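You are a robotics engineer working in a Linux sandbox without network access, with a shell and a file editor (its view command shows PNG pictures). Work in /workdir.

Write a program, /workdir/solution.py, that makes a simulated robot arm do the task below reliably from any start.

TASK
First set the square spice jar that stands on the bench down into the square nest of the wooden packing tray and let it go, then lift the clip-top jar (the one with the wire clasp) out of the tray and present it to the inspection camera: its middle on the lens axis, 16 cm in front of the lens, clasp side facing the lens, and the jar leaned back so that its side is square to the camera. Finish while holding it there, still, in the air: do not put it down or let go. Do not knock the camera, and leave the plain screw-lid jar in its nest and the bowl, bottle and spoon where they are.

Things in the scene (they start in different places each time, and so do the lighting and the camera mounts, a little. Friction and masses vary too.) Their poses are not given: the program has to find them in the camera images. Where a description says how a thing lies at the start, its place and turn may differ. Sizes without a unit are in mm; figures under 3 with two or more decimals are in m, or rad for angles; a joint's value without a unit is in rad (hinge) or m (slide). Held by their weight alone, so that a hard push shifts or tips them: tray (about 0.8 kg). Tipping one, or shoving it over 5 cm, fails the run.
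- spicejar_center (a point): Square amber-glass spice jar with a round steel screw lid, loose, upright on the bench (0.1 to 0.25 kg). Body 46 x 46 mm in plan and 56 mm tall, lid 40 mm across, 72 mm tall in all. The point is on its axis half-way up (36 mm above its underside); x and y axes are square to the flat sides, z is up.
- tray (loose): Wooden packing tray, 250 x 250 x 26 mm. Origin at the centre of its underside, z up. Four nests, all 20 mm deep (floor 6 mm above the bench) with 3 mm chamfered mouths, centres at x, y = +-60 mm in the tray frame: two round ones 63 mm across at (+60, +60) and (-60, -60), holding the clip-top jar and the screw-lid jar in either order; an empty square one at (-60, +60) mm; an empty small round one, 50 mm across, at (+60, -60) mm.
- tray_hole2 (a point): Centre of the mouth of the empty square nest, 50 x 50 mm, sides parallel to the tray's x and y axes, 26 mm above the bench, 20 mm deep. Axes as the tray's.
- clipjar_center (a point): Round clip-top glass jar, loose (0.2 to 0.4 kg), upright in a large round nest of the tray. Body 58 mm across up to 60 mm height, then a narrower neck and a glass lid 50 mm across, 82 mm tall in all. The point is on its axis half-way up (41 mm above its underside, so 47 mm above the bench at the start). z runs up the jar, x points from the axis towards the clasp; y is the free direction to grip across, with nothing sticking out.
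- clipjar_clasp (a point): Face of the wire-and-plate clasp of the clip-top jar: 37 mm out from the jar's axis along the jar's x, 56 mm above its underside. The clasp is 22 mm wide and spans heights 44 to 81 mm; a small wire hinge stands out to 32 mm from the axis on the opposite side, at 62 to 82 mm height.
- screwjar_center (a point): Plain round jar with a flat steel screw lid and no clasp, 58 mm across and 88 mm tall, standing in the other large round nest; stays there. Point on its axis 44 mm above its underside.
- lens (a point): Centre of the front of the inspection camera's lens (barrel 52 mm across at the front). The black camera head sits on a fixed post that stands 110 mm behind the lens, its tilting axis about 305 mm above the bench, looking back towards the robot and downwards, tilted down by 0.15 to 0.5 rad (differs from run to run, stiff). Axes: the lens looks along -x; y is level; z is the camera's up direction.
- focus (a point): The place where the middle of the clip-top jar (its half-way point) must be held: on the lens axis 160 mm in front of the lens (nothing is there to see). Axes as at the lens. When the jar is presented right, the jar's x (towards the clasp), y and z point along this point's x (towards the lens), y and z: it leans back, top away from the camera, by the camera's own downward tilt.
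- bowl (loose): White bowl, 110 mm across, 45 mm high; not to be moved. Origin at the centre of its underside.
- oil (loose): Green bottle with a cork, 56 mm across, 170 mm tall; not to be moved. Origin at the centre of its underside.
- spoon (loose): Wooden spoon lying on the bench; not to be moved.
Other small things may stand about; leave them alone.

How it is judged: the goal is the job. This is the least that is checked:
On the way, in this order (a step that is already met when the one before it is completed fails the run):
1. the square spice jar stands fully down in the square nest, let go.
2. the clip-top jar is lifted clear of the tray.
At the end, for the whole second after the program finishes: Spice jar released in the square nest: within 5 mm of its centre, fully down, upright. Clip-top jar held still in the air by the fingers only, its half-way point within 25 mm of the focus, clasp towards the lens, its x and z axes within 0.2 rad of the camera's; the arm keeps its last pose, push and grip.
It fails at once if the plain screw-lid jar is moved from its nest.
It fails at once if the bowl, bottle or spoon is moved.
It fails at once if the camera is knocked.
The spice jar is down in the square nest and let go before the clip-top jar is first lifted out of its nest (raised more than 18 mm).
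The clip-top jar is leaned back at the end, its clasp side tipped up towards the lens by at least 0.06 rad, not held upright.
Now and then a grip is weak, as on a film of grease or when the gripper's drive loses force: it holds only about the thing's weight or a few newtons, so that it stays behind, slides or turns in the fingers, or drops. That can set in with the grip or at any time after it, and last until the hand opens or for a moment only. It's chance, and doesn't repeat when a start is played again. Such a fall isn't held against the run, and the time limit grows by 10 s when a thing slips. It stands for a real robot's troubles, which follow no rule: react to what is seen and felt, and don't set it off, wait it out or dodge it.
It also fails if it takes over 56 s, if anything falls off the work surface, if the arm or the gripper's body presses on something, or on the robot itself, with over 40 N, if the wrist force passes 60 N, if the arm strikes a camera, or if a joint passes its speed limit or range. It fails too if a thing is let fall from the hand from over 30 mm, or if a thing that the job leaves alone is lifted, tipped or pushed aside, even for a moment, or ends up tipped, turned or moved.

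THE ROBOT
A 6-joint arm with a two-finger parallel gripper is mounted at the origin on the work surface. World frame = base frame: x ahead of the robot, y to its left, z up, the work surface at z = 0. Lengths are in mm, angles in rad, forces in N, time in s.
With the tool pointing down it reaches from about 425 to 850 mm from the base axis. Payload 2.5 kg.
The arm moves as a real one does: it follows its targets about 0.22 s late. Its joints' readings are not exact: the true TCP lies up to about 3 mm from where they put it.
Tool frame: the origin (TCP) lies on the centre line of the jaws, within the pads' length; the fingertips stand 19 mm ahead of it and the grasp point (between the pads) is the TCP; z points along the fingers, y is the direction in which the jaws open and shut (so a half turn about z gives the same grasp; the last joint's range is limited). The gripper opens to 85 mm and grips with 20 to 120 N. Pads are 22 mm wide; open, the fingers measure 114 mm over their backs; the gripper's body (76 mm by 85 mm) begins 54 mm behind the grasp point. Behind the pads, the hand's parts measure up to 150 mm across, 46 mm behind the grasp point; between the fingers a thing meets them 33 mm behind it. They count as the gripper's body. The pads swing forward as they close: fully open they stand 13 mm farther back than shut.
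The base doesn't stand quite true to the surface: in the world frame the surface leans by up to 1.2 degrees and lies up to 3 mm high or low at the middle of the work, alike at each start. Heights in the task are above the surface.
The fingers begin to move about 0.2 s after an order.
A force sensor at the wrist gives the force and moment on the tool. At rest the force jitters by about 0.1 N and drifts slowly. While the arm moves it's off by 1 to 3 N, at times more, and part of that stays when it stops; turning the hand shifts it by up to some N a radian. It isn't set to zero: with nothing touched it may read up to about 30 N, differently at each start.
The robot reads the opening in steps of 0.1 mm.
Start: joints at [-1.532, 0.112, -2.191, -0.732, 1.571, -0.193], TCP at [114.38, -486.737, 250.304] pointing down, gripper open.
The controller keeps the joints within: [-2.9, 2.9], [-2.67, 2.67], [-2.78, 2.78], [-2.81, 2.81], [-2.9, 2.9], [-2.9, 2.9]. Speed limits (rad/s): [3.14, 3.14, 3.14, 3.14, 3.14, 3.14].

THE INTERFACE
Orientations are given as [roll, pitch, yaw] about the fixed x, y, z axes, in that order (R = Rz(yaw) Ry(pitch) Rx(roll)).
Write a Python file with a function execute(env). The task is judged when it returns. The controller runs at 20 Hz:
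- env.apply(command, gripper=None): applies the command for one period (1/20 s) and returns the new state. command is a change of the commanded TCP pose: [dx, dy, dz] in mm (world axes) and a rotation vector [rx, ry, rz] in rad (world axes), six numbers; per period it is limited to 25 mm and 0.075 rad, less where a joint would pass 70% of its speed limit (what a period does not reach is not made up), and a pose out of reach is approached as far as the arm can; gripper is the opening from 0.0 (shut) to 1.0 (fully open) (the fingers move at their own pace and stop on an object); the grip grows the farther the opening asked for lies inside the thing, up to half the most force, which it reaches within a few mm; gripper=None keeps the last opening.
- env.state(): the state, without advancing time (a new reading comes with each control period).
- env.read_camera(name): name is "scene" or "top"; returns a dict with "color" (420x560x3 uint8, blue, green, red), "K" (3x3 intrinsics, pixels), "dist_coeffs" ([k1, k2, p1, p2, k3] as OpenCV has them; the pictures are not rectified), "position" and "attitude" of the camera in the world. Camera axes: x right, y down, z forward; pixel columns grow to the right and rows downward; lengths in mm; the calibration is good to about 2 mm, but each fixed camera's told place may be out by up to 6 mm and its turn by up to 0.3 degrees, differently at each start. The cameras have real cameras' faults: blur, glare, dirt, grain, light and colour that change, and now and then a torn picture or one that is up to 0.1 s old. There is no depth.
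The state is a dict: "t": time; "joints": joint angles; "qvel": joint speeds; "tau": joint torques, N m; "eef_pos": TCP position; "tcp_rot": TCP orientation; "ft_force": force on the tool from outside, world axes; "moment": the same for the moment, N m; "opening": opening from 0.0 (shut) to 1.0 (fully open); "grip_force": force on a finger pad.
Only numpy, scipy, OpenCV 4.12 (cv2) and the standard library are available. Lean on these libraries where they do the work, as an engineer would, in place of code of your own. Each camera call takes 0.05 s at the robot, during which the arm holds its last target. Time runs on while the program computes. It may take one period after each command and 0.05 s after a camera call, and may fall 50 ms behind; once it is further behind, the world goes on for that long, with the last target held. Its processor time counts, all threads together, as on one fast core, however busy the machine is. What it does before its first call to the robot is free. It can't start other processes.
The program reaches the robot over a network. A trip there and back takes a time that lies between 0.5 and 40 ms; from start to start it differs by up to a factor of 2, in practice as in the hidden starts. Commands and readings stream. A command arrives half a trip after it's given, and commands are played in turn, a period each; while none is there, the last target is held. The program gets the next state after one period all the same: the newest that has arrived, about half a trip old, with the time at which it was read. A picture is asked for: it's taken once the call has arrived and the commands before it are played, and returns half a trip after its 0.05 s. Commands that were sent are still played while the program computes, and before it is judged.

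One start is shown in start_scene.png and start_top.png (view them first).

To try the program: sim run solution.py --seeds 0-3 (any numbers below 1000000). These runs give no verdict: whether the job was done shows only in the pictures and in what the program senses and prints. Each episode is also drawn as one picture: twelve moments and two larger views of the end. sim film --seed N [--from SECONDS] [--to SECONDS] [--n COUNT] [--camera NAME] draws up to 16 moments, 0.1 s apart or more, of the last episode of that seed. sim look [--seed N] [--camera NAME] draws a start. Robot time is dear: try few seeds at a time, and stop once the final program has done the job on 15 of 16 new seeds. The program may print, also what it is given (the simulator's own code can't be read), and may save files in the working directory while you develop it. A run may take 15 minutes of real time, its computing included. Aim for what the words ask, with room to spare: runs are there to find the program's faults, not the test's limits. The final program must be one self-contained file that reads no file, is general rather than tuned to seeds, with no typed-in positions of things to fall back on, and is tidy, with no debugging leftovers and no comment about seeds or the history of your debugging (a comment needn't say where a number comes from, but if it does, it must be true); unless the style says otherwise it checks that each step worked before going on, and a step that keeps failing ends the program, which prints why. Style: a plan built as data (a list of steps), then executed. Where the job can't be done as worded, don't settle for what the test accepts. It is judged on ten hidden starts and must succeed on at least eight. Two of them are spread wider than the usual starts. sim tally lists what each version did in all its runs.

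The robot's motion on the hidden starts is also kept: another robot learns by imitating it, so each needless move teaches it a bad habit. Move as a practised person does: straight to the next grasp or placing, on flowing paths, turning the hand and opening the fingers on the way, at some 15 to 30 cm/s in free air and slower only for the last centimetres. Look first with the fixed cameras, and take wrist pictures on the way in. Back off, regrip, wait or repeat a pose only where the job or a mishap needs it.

View /workdir/start_scene.png

View /workdir/start_top.png

```bash
cd /workdir; ls -la; sim --help; nproc; python3 -c "import cv2,scipy,numpy;print(cv2.__version__,scipy.__version__,numpy.__version__)"
```

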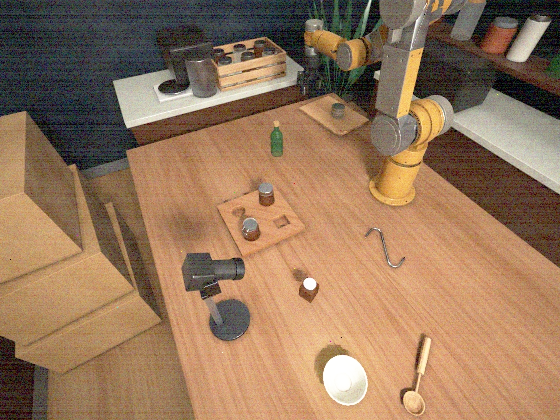

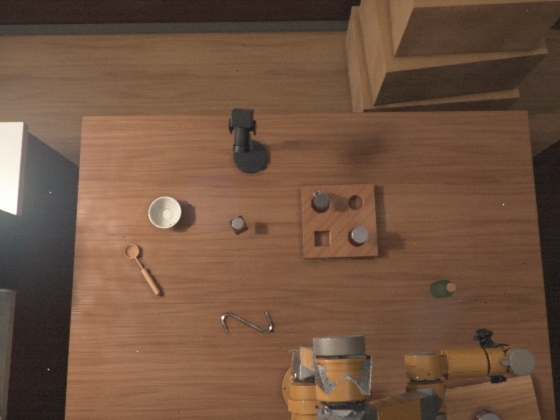

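```text
total 824
drwxr-xr-x  3 agent agent   4096 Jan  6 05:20 .
drwxr-xr-x 23 root  root    4096 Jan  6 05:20 ..
drwxr-xr-x  2 agent agent   4096 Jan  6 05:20 pics
-rw-r--r--  1 agent agent 518929 Jan  1  1970 start_scene.png
-rw-r--r--  1 agent agent 309368 Jan  1  1970 start_top.png
usage: sim [-h] {run,look,film,tally} ...

positional arguments:
  {run,look,film,tally}

options:
  -h, --help            show this help message and exit
4
4.12.0 1.16.1 2.3.5
```

```bash
cd /workdir; sim run --help; sim look --help; sim film --help; sim tally --help; ls pics
```

```text
usage: sim run [-h] [--seeds SEEDS] [--film] program

positional arguments:
  program

options:
  -h, --help     show this help message and exit
  --seeds SEEDS
  --film
usage: sim look [-h] [--seed SEED] [--camera CAMERA]

options:
  -h, --help       show this help message and exit
  --seed SEED
  --camera CAMERA
usage: sim film [-h] [--seed SEED] [--from START] [--to STOP] [--n N]
                [--camera CAMERA]

options:
  -h, --help       show this help message and exit
  --seed SEED
  --from START
  --to STOP
  --n N
  --camera CAMERA
usage: sim tally [-h] [program]

positional arguments:
  program

options:
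  -h, --help  show this help message and exit
```

```bash
cd /workdir; mkdir -p data; cat > cap.py <<'E'
import numpy as np, pickle, time, os, glob
def execute(env):
    out={'state':env.state(),'scene':[],'top':[]}
    for i in range(8):
        for n in ('scene','top'):
            out[n].append(env.read_camera(n))
    print(env.state())
    for n in ('scene','top'):
        print({k:v for k,v in out[n][0].items() if k!='color'})
    k=len(glob.glob('data/c*.pkl'))
    pickle.dump(out,open('data/c%03d.pkl'%k,'wb'))
E
time sim run cap.py --seeds 0-0; ls data pics; sim look --seed 1; ls pics
```

```text
seed 0: ran (2.16 s)
  peaks (forces smoothed over 0.04 s; joint_speed as a share of its limit): {'wrist_N': 0.02, 'joint_speed': 0.0}
  printed:
    {'t': 0.8583, 'joints': array([-1.53252414,  0.11656118, -2.19100552, -0.72718762,  1.57080234,
           -0.19250123]), 'qvel': array([-2.19071416e-05,  1.83108906e-03,  2.20149326e-05, -6.86796393e-04,
            1.27536543e-03, -8.97821225e-04]), 'tau': array([ 7.01361660e-02, -2.63643614e+01,  2.20034979e+01, -5.77995332e+00,
            8.43088535e-03,  2.50542266e-03]), 'eef_pos': array([ 114.31926388, -485.43860803,  246.8009696 ]), 'tcp_rot': array([-3.13975338,  0.00940459, -1.34001429]), 'ft_force': array([  5.56261221,  10.36045634, -17.74719523]), 'moment': array([ 0.35604711, -0.01038564,  0.11558463]), 'grip_force': 0.0, 'opening': 1.0004683840749415}
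    {'K': array([[287.7,   0. , 279.5],
           [  0. , 287.7, 209.5],
           [  0. ,   0. ,   1. ]]), 'dist_coeffs': array([-0.0076,  0.0103,  0.    ,  0.    ,  0.    ]), 'position': array([793.04464768, 541.84438633, 873.77042486]), 'attitude': array([-2.43655625,  0.00520617,  2.62214629])}
    {'K': array([[529.43333333,   0.        , 294.2       ],
           [  0.        , 529.43333333, 221.98333333],
           [  0.        ,   0.        ,   1.        ]]), 'dist_coeffs': array([-0.0024,  0.    ,  0.    ,  0.    ,  0.    ]), 'position': array([ 225.16373952,   48.07221804, 1801.40187428]), 'attitude': array([-2.96957282, -0.01583515, -1.55989743])}
1 run
data:
c000.pkl

pics:
picture: /workdir/pics/look_1.png
look_1.png

real	0m6.912s
user	0m0.028s
sys	0m0.004s
```

View /workdir/pics/look_1.png

```bash
cd /workdir; python3 -c "
import pickle,cv2,numpy as np
d=pickle.load(open('data/c000.pkl','rb'))
o=[]
for n in ('scene','top'):
    a=np.array([f['color'] for f in d[n]]).astype(float)
    print([f['position'] for f in d[n]][:3], a.mean((1,2)))
    m=np.median(a,0); print(n,(a-m).std())
    cv2.imwrite('pics/m_%s.png'%n,cv2.resize(a.mean(0),None,fx=3,fy=3,interpolation=cv2.INTER_CUBIC))
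print(cv2.imread('pics/look_1.png').shape)
"; sim look --seed 1 --camera top;  sim look --seed 1 --camera foo
```

View /workdir/pics/m_scene.png

View /workdir/pics/m_top.png

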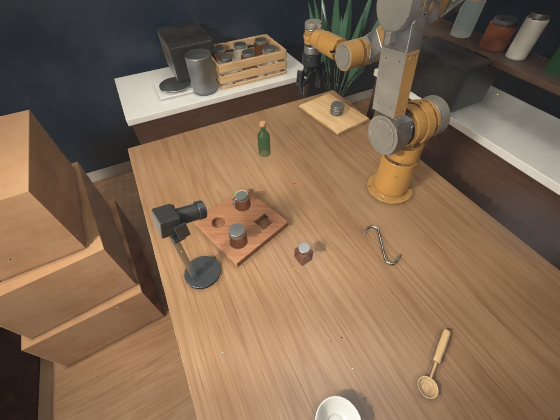

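```text
[array([793.04464768, 541.84438633, 873.77042486]), array([793.04464768, 541.84438633, 873.77042486]), array([793.04464768, 541.84438633, 873.77042486])] [[ 97.80551871 129.0393665  159.15864371]
 [ 96.45329932 127.73994473 157.89423469]
 [ 95.87209184 127.05764881 157.22290816]
 [ 96.28278912 127.31491922 157.45275935]
 [ 95.82565901 127.0477551  157.2679932 ]
 [ 96.75528061 127.75733418 157.88243197]
 [ 97.66621599 128.97983418 159.10623299]
 [ 97.27595663 128.69044643 158.91794643]]
scene 12.260597843450867
[array([ 225.16373952,   48.07221804, 1801.40187428]), array([ 225.16373952,   48.07221804, 1801.40187428]), array([ 225.16373952,   48.07221804, 1801.40187428])] [[ 64.17541667  89.36365646 116.76364371]
 [ 64.13566327  89.32085459 116.72795068]
 [ 64.13733844  89.33026786 116.73263605]
 [ 64.18793793  89.37758929 116.7752466 ]
 [ 64.1591199   89.34826531 116.74572704]
 [ 64.16019133  89.34660289 116.74448129]
 [ 64.16464711  89.35572704 116.75204082]
 [ 64.18153912  89.36189201 116.76230017]]
top 1.5659820274107863
(420, 560, 3)
picture: /workdir/pics/look_2.png
[ WARN:0@0.294] global loadsave.cpp:1063 imwrite_ Unsupported depth image for selected encoder is fallbacked to CV_8U.
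refused: cameras: scene, top
```

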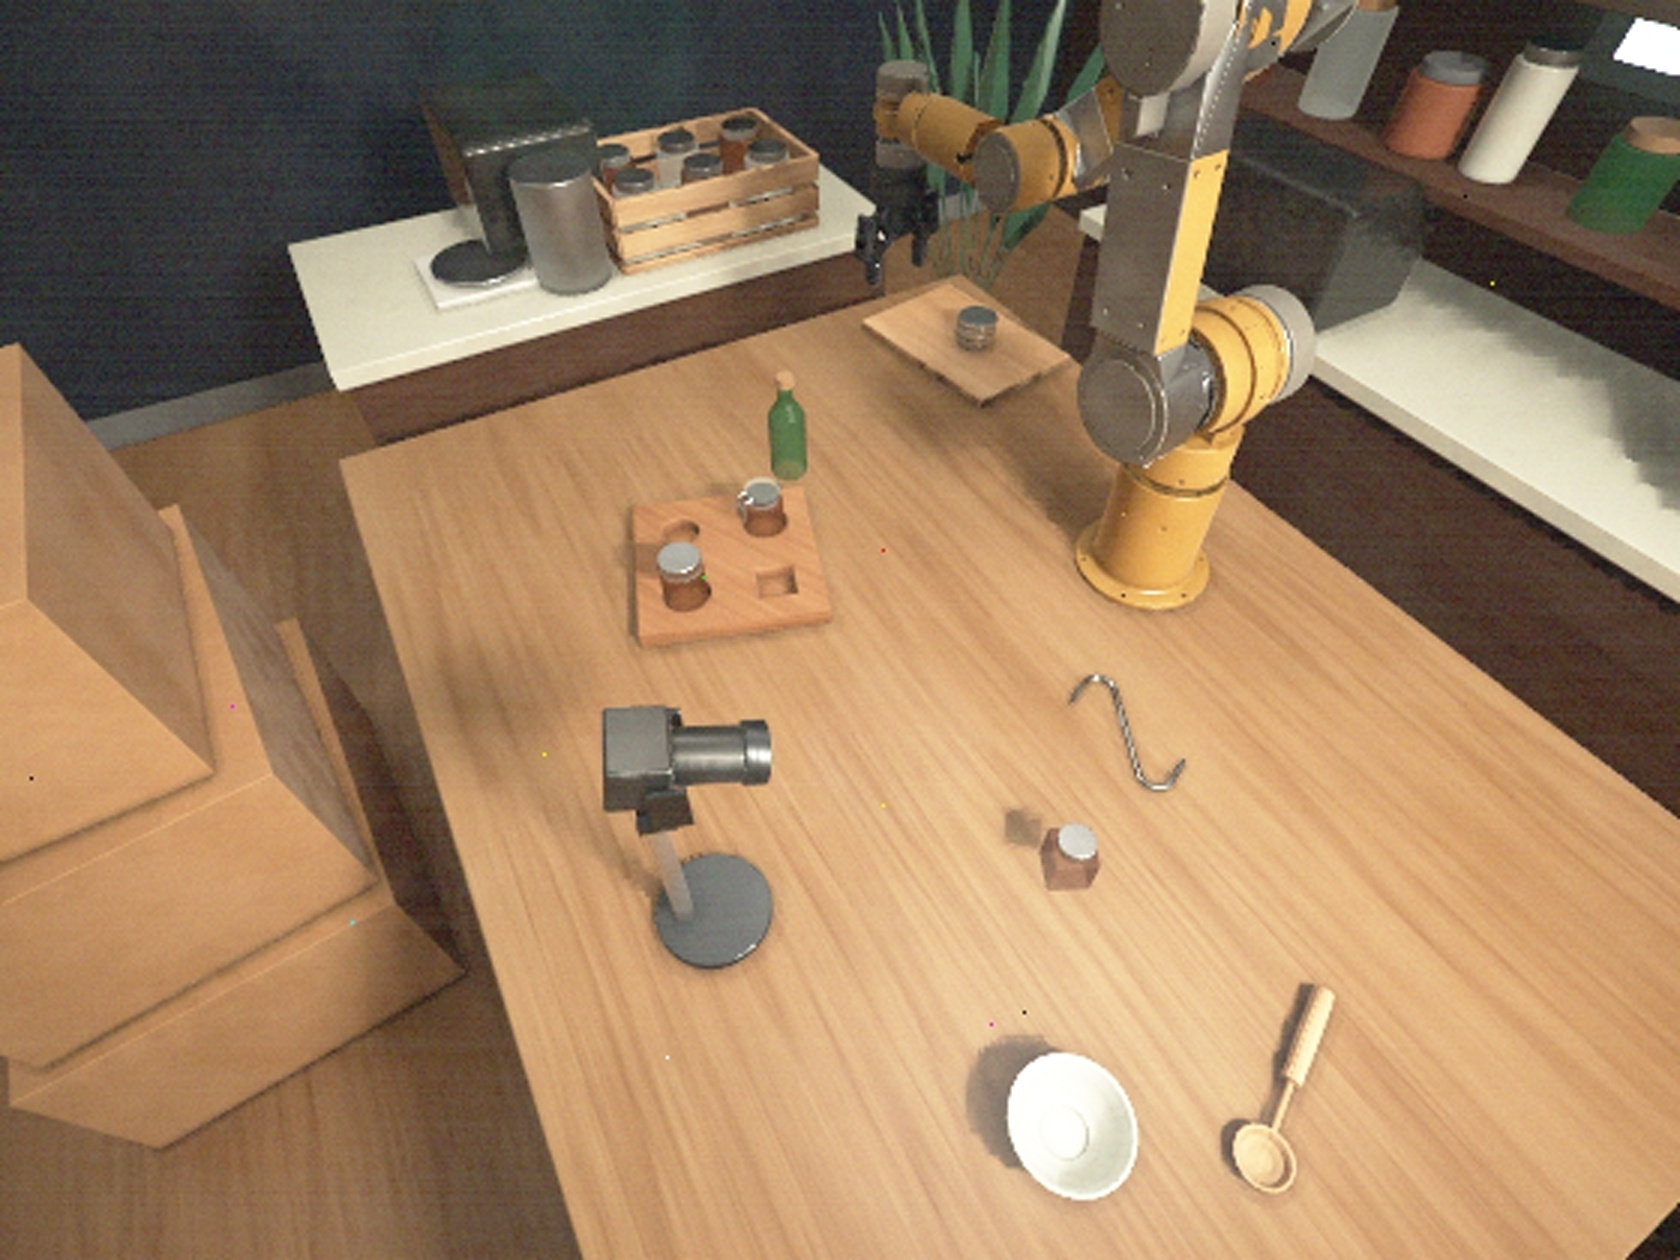

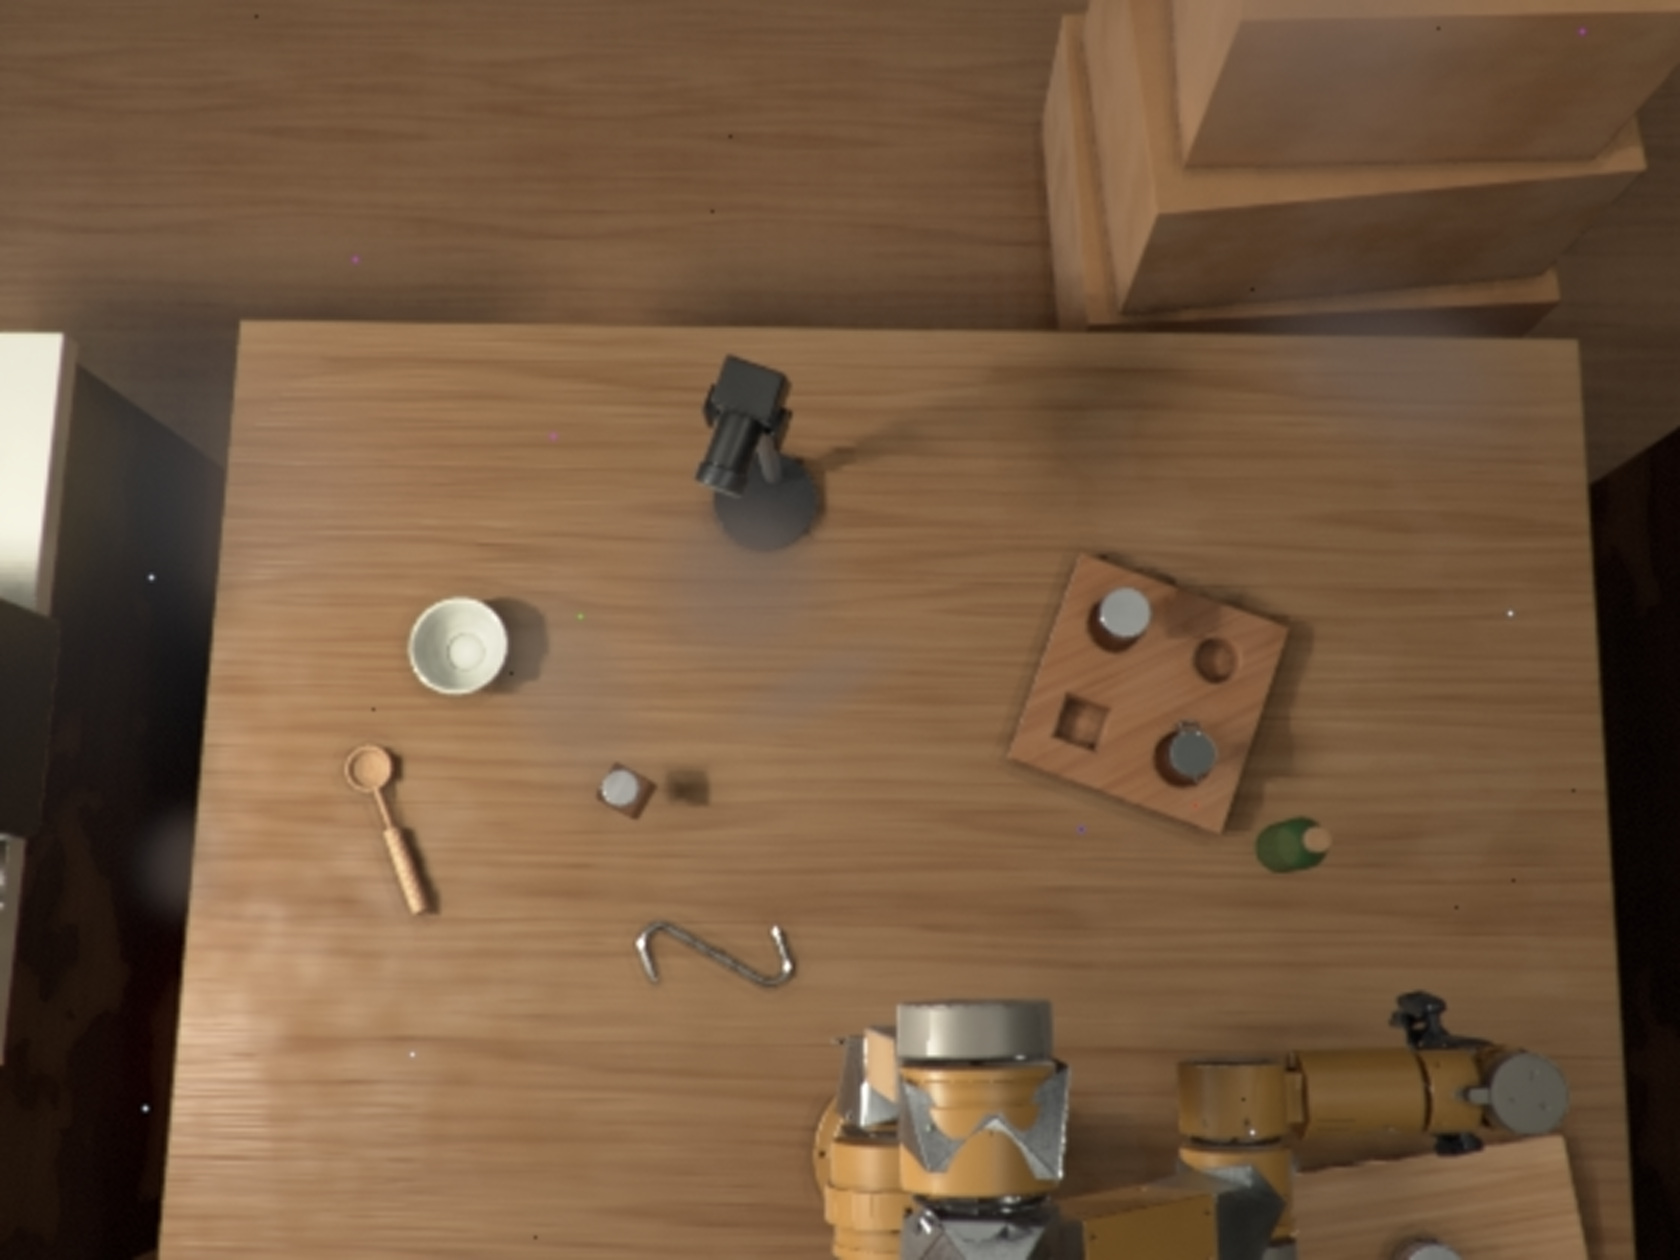

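```bash
cd /workdir; cat > cap.py <<'E'
import numpy as np, pickle, uuid
def execute(env):
    out={'state':env.state(),'scene':[],'top':[]}
    for i in range(6):
        for n in ('scene','top'):
            out[n].append(env.read_camera(n))
    f='data/tmp_%s.pkl'%uuid.uuid4().hex[:8]
    pickle.dump(out,open(f,'wb')); print('SAVED',f)
E
cat > ren.py <<'E'
import sys,re,os
pre=sys.argv[1]
for l in sys.stdin:
    m=re.match(r'seed (\d+)',l)
    if m: s=int(m.group(1))
    m=re.search(r'SAVED (\S+)',l)
    if m: os.rename(m.group(1),'data/%s%03d.pkl'%(pre,s))
    else: print(l,end='')
E
sim run cap.py --seeds 1-15 | python3 ren.py c | grep seed; python3 -c "
import pickle,cv2,numpy as np,glob
for n,(x0,x1,y0,y1) in (('scene',(110,470,90,420)),('top',(90,500,80,360))):
  o=[]
  for f in sorted(glob.glob('data/c*.pkl')):
    d=pickle.load(open(f,'rb'))
    a=np.array([f['color'] for f in d[n]]).astype(float)
    print(n,d[n][0]['position'].round(),d[n][0]['attitude'].round(3),d[n][0]['K'][0],d[n][0]['dist_coeffs'][:2],(a-a.mean(0)).std().round(1))
    o.append(a.mean(0)[y0:y1,x0:x1].astype(np.uint8))
  cv2.imwrite('pics/all_%s.png'%n,np.vstack([np.hstack(o[i:i+4]) for i in range(0,16,4)]))
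"
```

View /workdir/pics/all_top.png

View /workdir/pics/all_scene.png

```text
seed 1: ran (1.94 s)
seed 2: ran (1.94 s)
seed 3: ran (1.93 s)
seed 4: ran (1.94 s)
seed 5: ran (1.95 s)
seed 6: ran (1.93 s)
seed 7: ran (1.94 s)
seed 8: ran (1.96 s)
seed 9: ran (1.94 s)
seed 10: ran (1.96 s)
seed 11: ran (1.95 s)
seed 12: ran (1.95 s)
seed 13: ran (1.93 s)
seed 14: ran (1.96 s)
seed 15: ran (1.95 s)
scene [793. 542. 874.] [-2.437  0.005  2.622] [287.7   0.  279.5] [-0.0076  0.0103] 12.0
scene [777. 563. 874.] [-2.442  0.026  2.676] [287.7   0.  279.5] [-0.0076  0.0103] 2.2
scene [766. 568. 868.] [-2.429e+00 -2.000e-03  2.697e+00] [287.7   0.  279.5] [-0.0076  0.0103] 1.7
scene [783. 569. 867.] [-2.399  0.014  2.681] [287.7   0.  279.5] [-0.0076  0.0103] 2.0
scene [808. 558. 864.] [-2.384 -0.004  2.613] [287.7   0.  279.5] [-0.0076  0.0103] 4.3
scene [805. 561. 870.] [-2.401  0.009  2.658] [287.7   0.  279.5] [-0.0076  0.0103] 9.4
scene [795. 570. 878.] [-2.422e+00  2.000e-03  2.637e+00] [287.7   0.  279.5] [-0.0076  0.0103] 5.3
scene [766. 550. 850.] [-2.427  0.027  2.658] [287.7   0.  279.5] [-0.0076  0.0103] 0.6
scene [792. 580. 867.] [-2.396  0.011  2.645] [287.7   0.  279.5] [-0.0076  0.0103] 0.7
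scene [764. 562. 877.] [-2.44e+00  2.00e-03  2.66e+00] [287.7   0.  279.5] [-0.0076  0.0103] 2.0
scene [804. 555. 851.] [-2.406 -0.008  2.678] [287.7   0.  279.5] [-0.0076  0.0103] 1.4
scene [774. 557. 883.] [-2.455  0.015  2.663] [287.7   0.  279.5] [-0.0076  0.0103] 0.3
scene [804. 572. 854.] [-2.407  0.006  2.637] [287.7   0.  279.5] [-0.0076  0.0103] 0.9
scene [766. 574. 850.] [-2.419  0.025  2.64 ] [287.7   0.  279.5] [-0.0076  0.0103] 1.9
scene [767. 581. 886.] [-2.443  0.01   2.672] [287.7   0.  279.5] [-0.0076  0.0103] 14.8
scene [775. 552. 844.] [-2.415  0.014  2.632] [287.7   0.  279.5] [-0.0076  0.0103] 1.3
top [ 225.   48. 1801.] [-2.97  -0.016 -1.56 ] [529.43333333   0.         294.2       ] [-0.0024  0.    ] 1.5
top [ 225.   68. 1783.] [-2.966 -0.033 -1.557] [529.43333333   0.         294.2       ] [-0.0024  0.    ] 1.2
top [ 222.   40. 1785.] [-2.969  0.007 -1.568] [529.43333333   0.         294.2       ] [-0.0024  0.    ] 3.6
top [ 252.   35. 1817.] [-2.999 -0.011 -1.557] [529.43333333   0.         294.2       ] [-0.0024  0.    ] 1.6
top [ 240.   41. 1807.] [-2.97  -0.01  -1.599] [529.43333333   0.         294.2       ] [-0.0024  0.    ] 3.3
top [ 228.   49. 1814.] [-2.975 -0.018 -1.578] [529.43333333   0.         294.2       ] [-0.0024  0.    ] 1.2
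top [ 220.   52. 1781.] [-2.955 -0.026 -1.553] [529.43333333   0.         294.2       ] [-0.0024  0.    ] 4.4
top [ 211.   48. 1791.] [-2.955 -0.008 -1.542] [529.43333333   0.         294.2       ] [-0.0024  0.    ] 1.5
top [ 225.   62. 1817.] [-2.97  -0.024 -1.551] [529.43333333   0.         294.2       ] [-0.0024  0.    ] 4.5
top [ 239.   43. 1800.] [-2.967 -0.006 -1.554] [529.43333333   0.         294.2       ] [-0.0024  0.    ] 4.9
top [ 221.   41. 1804.] [-2.966  0.014 -1.6  ] [529.43333333   0.         294.2       ] [-0.0024  0.    ] 1.6
top [ 238.   49. 1820.] [-2.992 -0.005 -1.572] [529.43333333   0.         294.2       ] [-0.0024  0.    ] 17.1
top [ 233.   60. 1788.] [-2.979 -0.013 -1.56 ] [529.43333333   0.         294.2       ] [-0.0024  0.    ] 1.5
top [ 249.   59. 1812.] [-2.986 -0.008 -1.587] [529.43333333   0.         294.2       ] [-0.0024  0.    ] 2.9
top [ 254.   63. 1792.] [-2.976 -0.01  -1.564] [529.43333333   0.         294.2       ] [-0.0024  0.    ] 10.1
top [ 254.   37. 1811.] [-2.979e+00 -2.000e-03 -1.595e+00] [529.43333333   0.         294.2       ] [-0.0024  0.    ] 1.4
```

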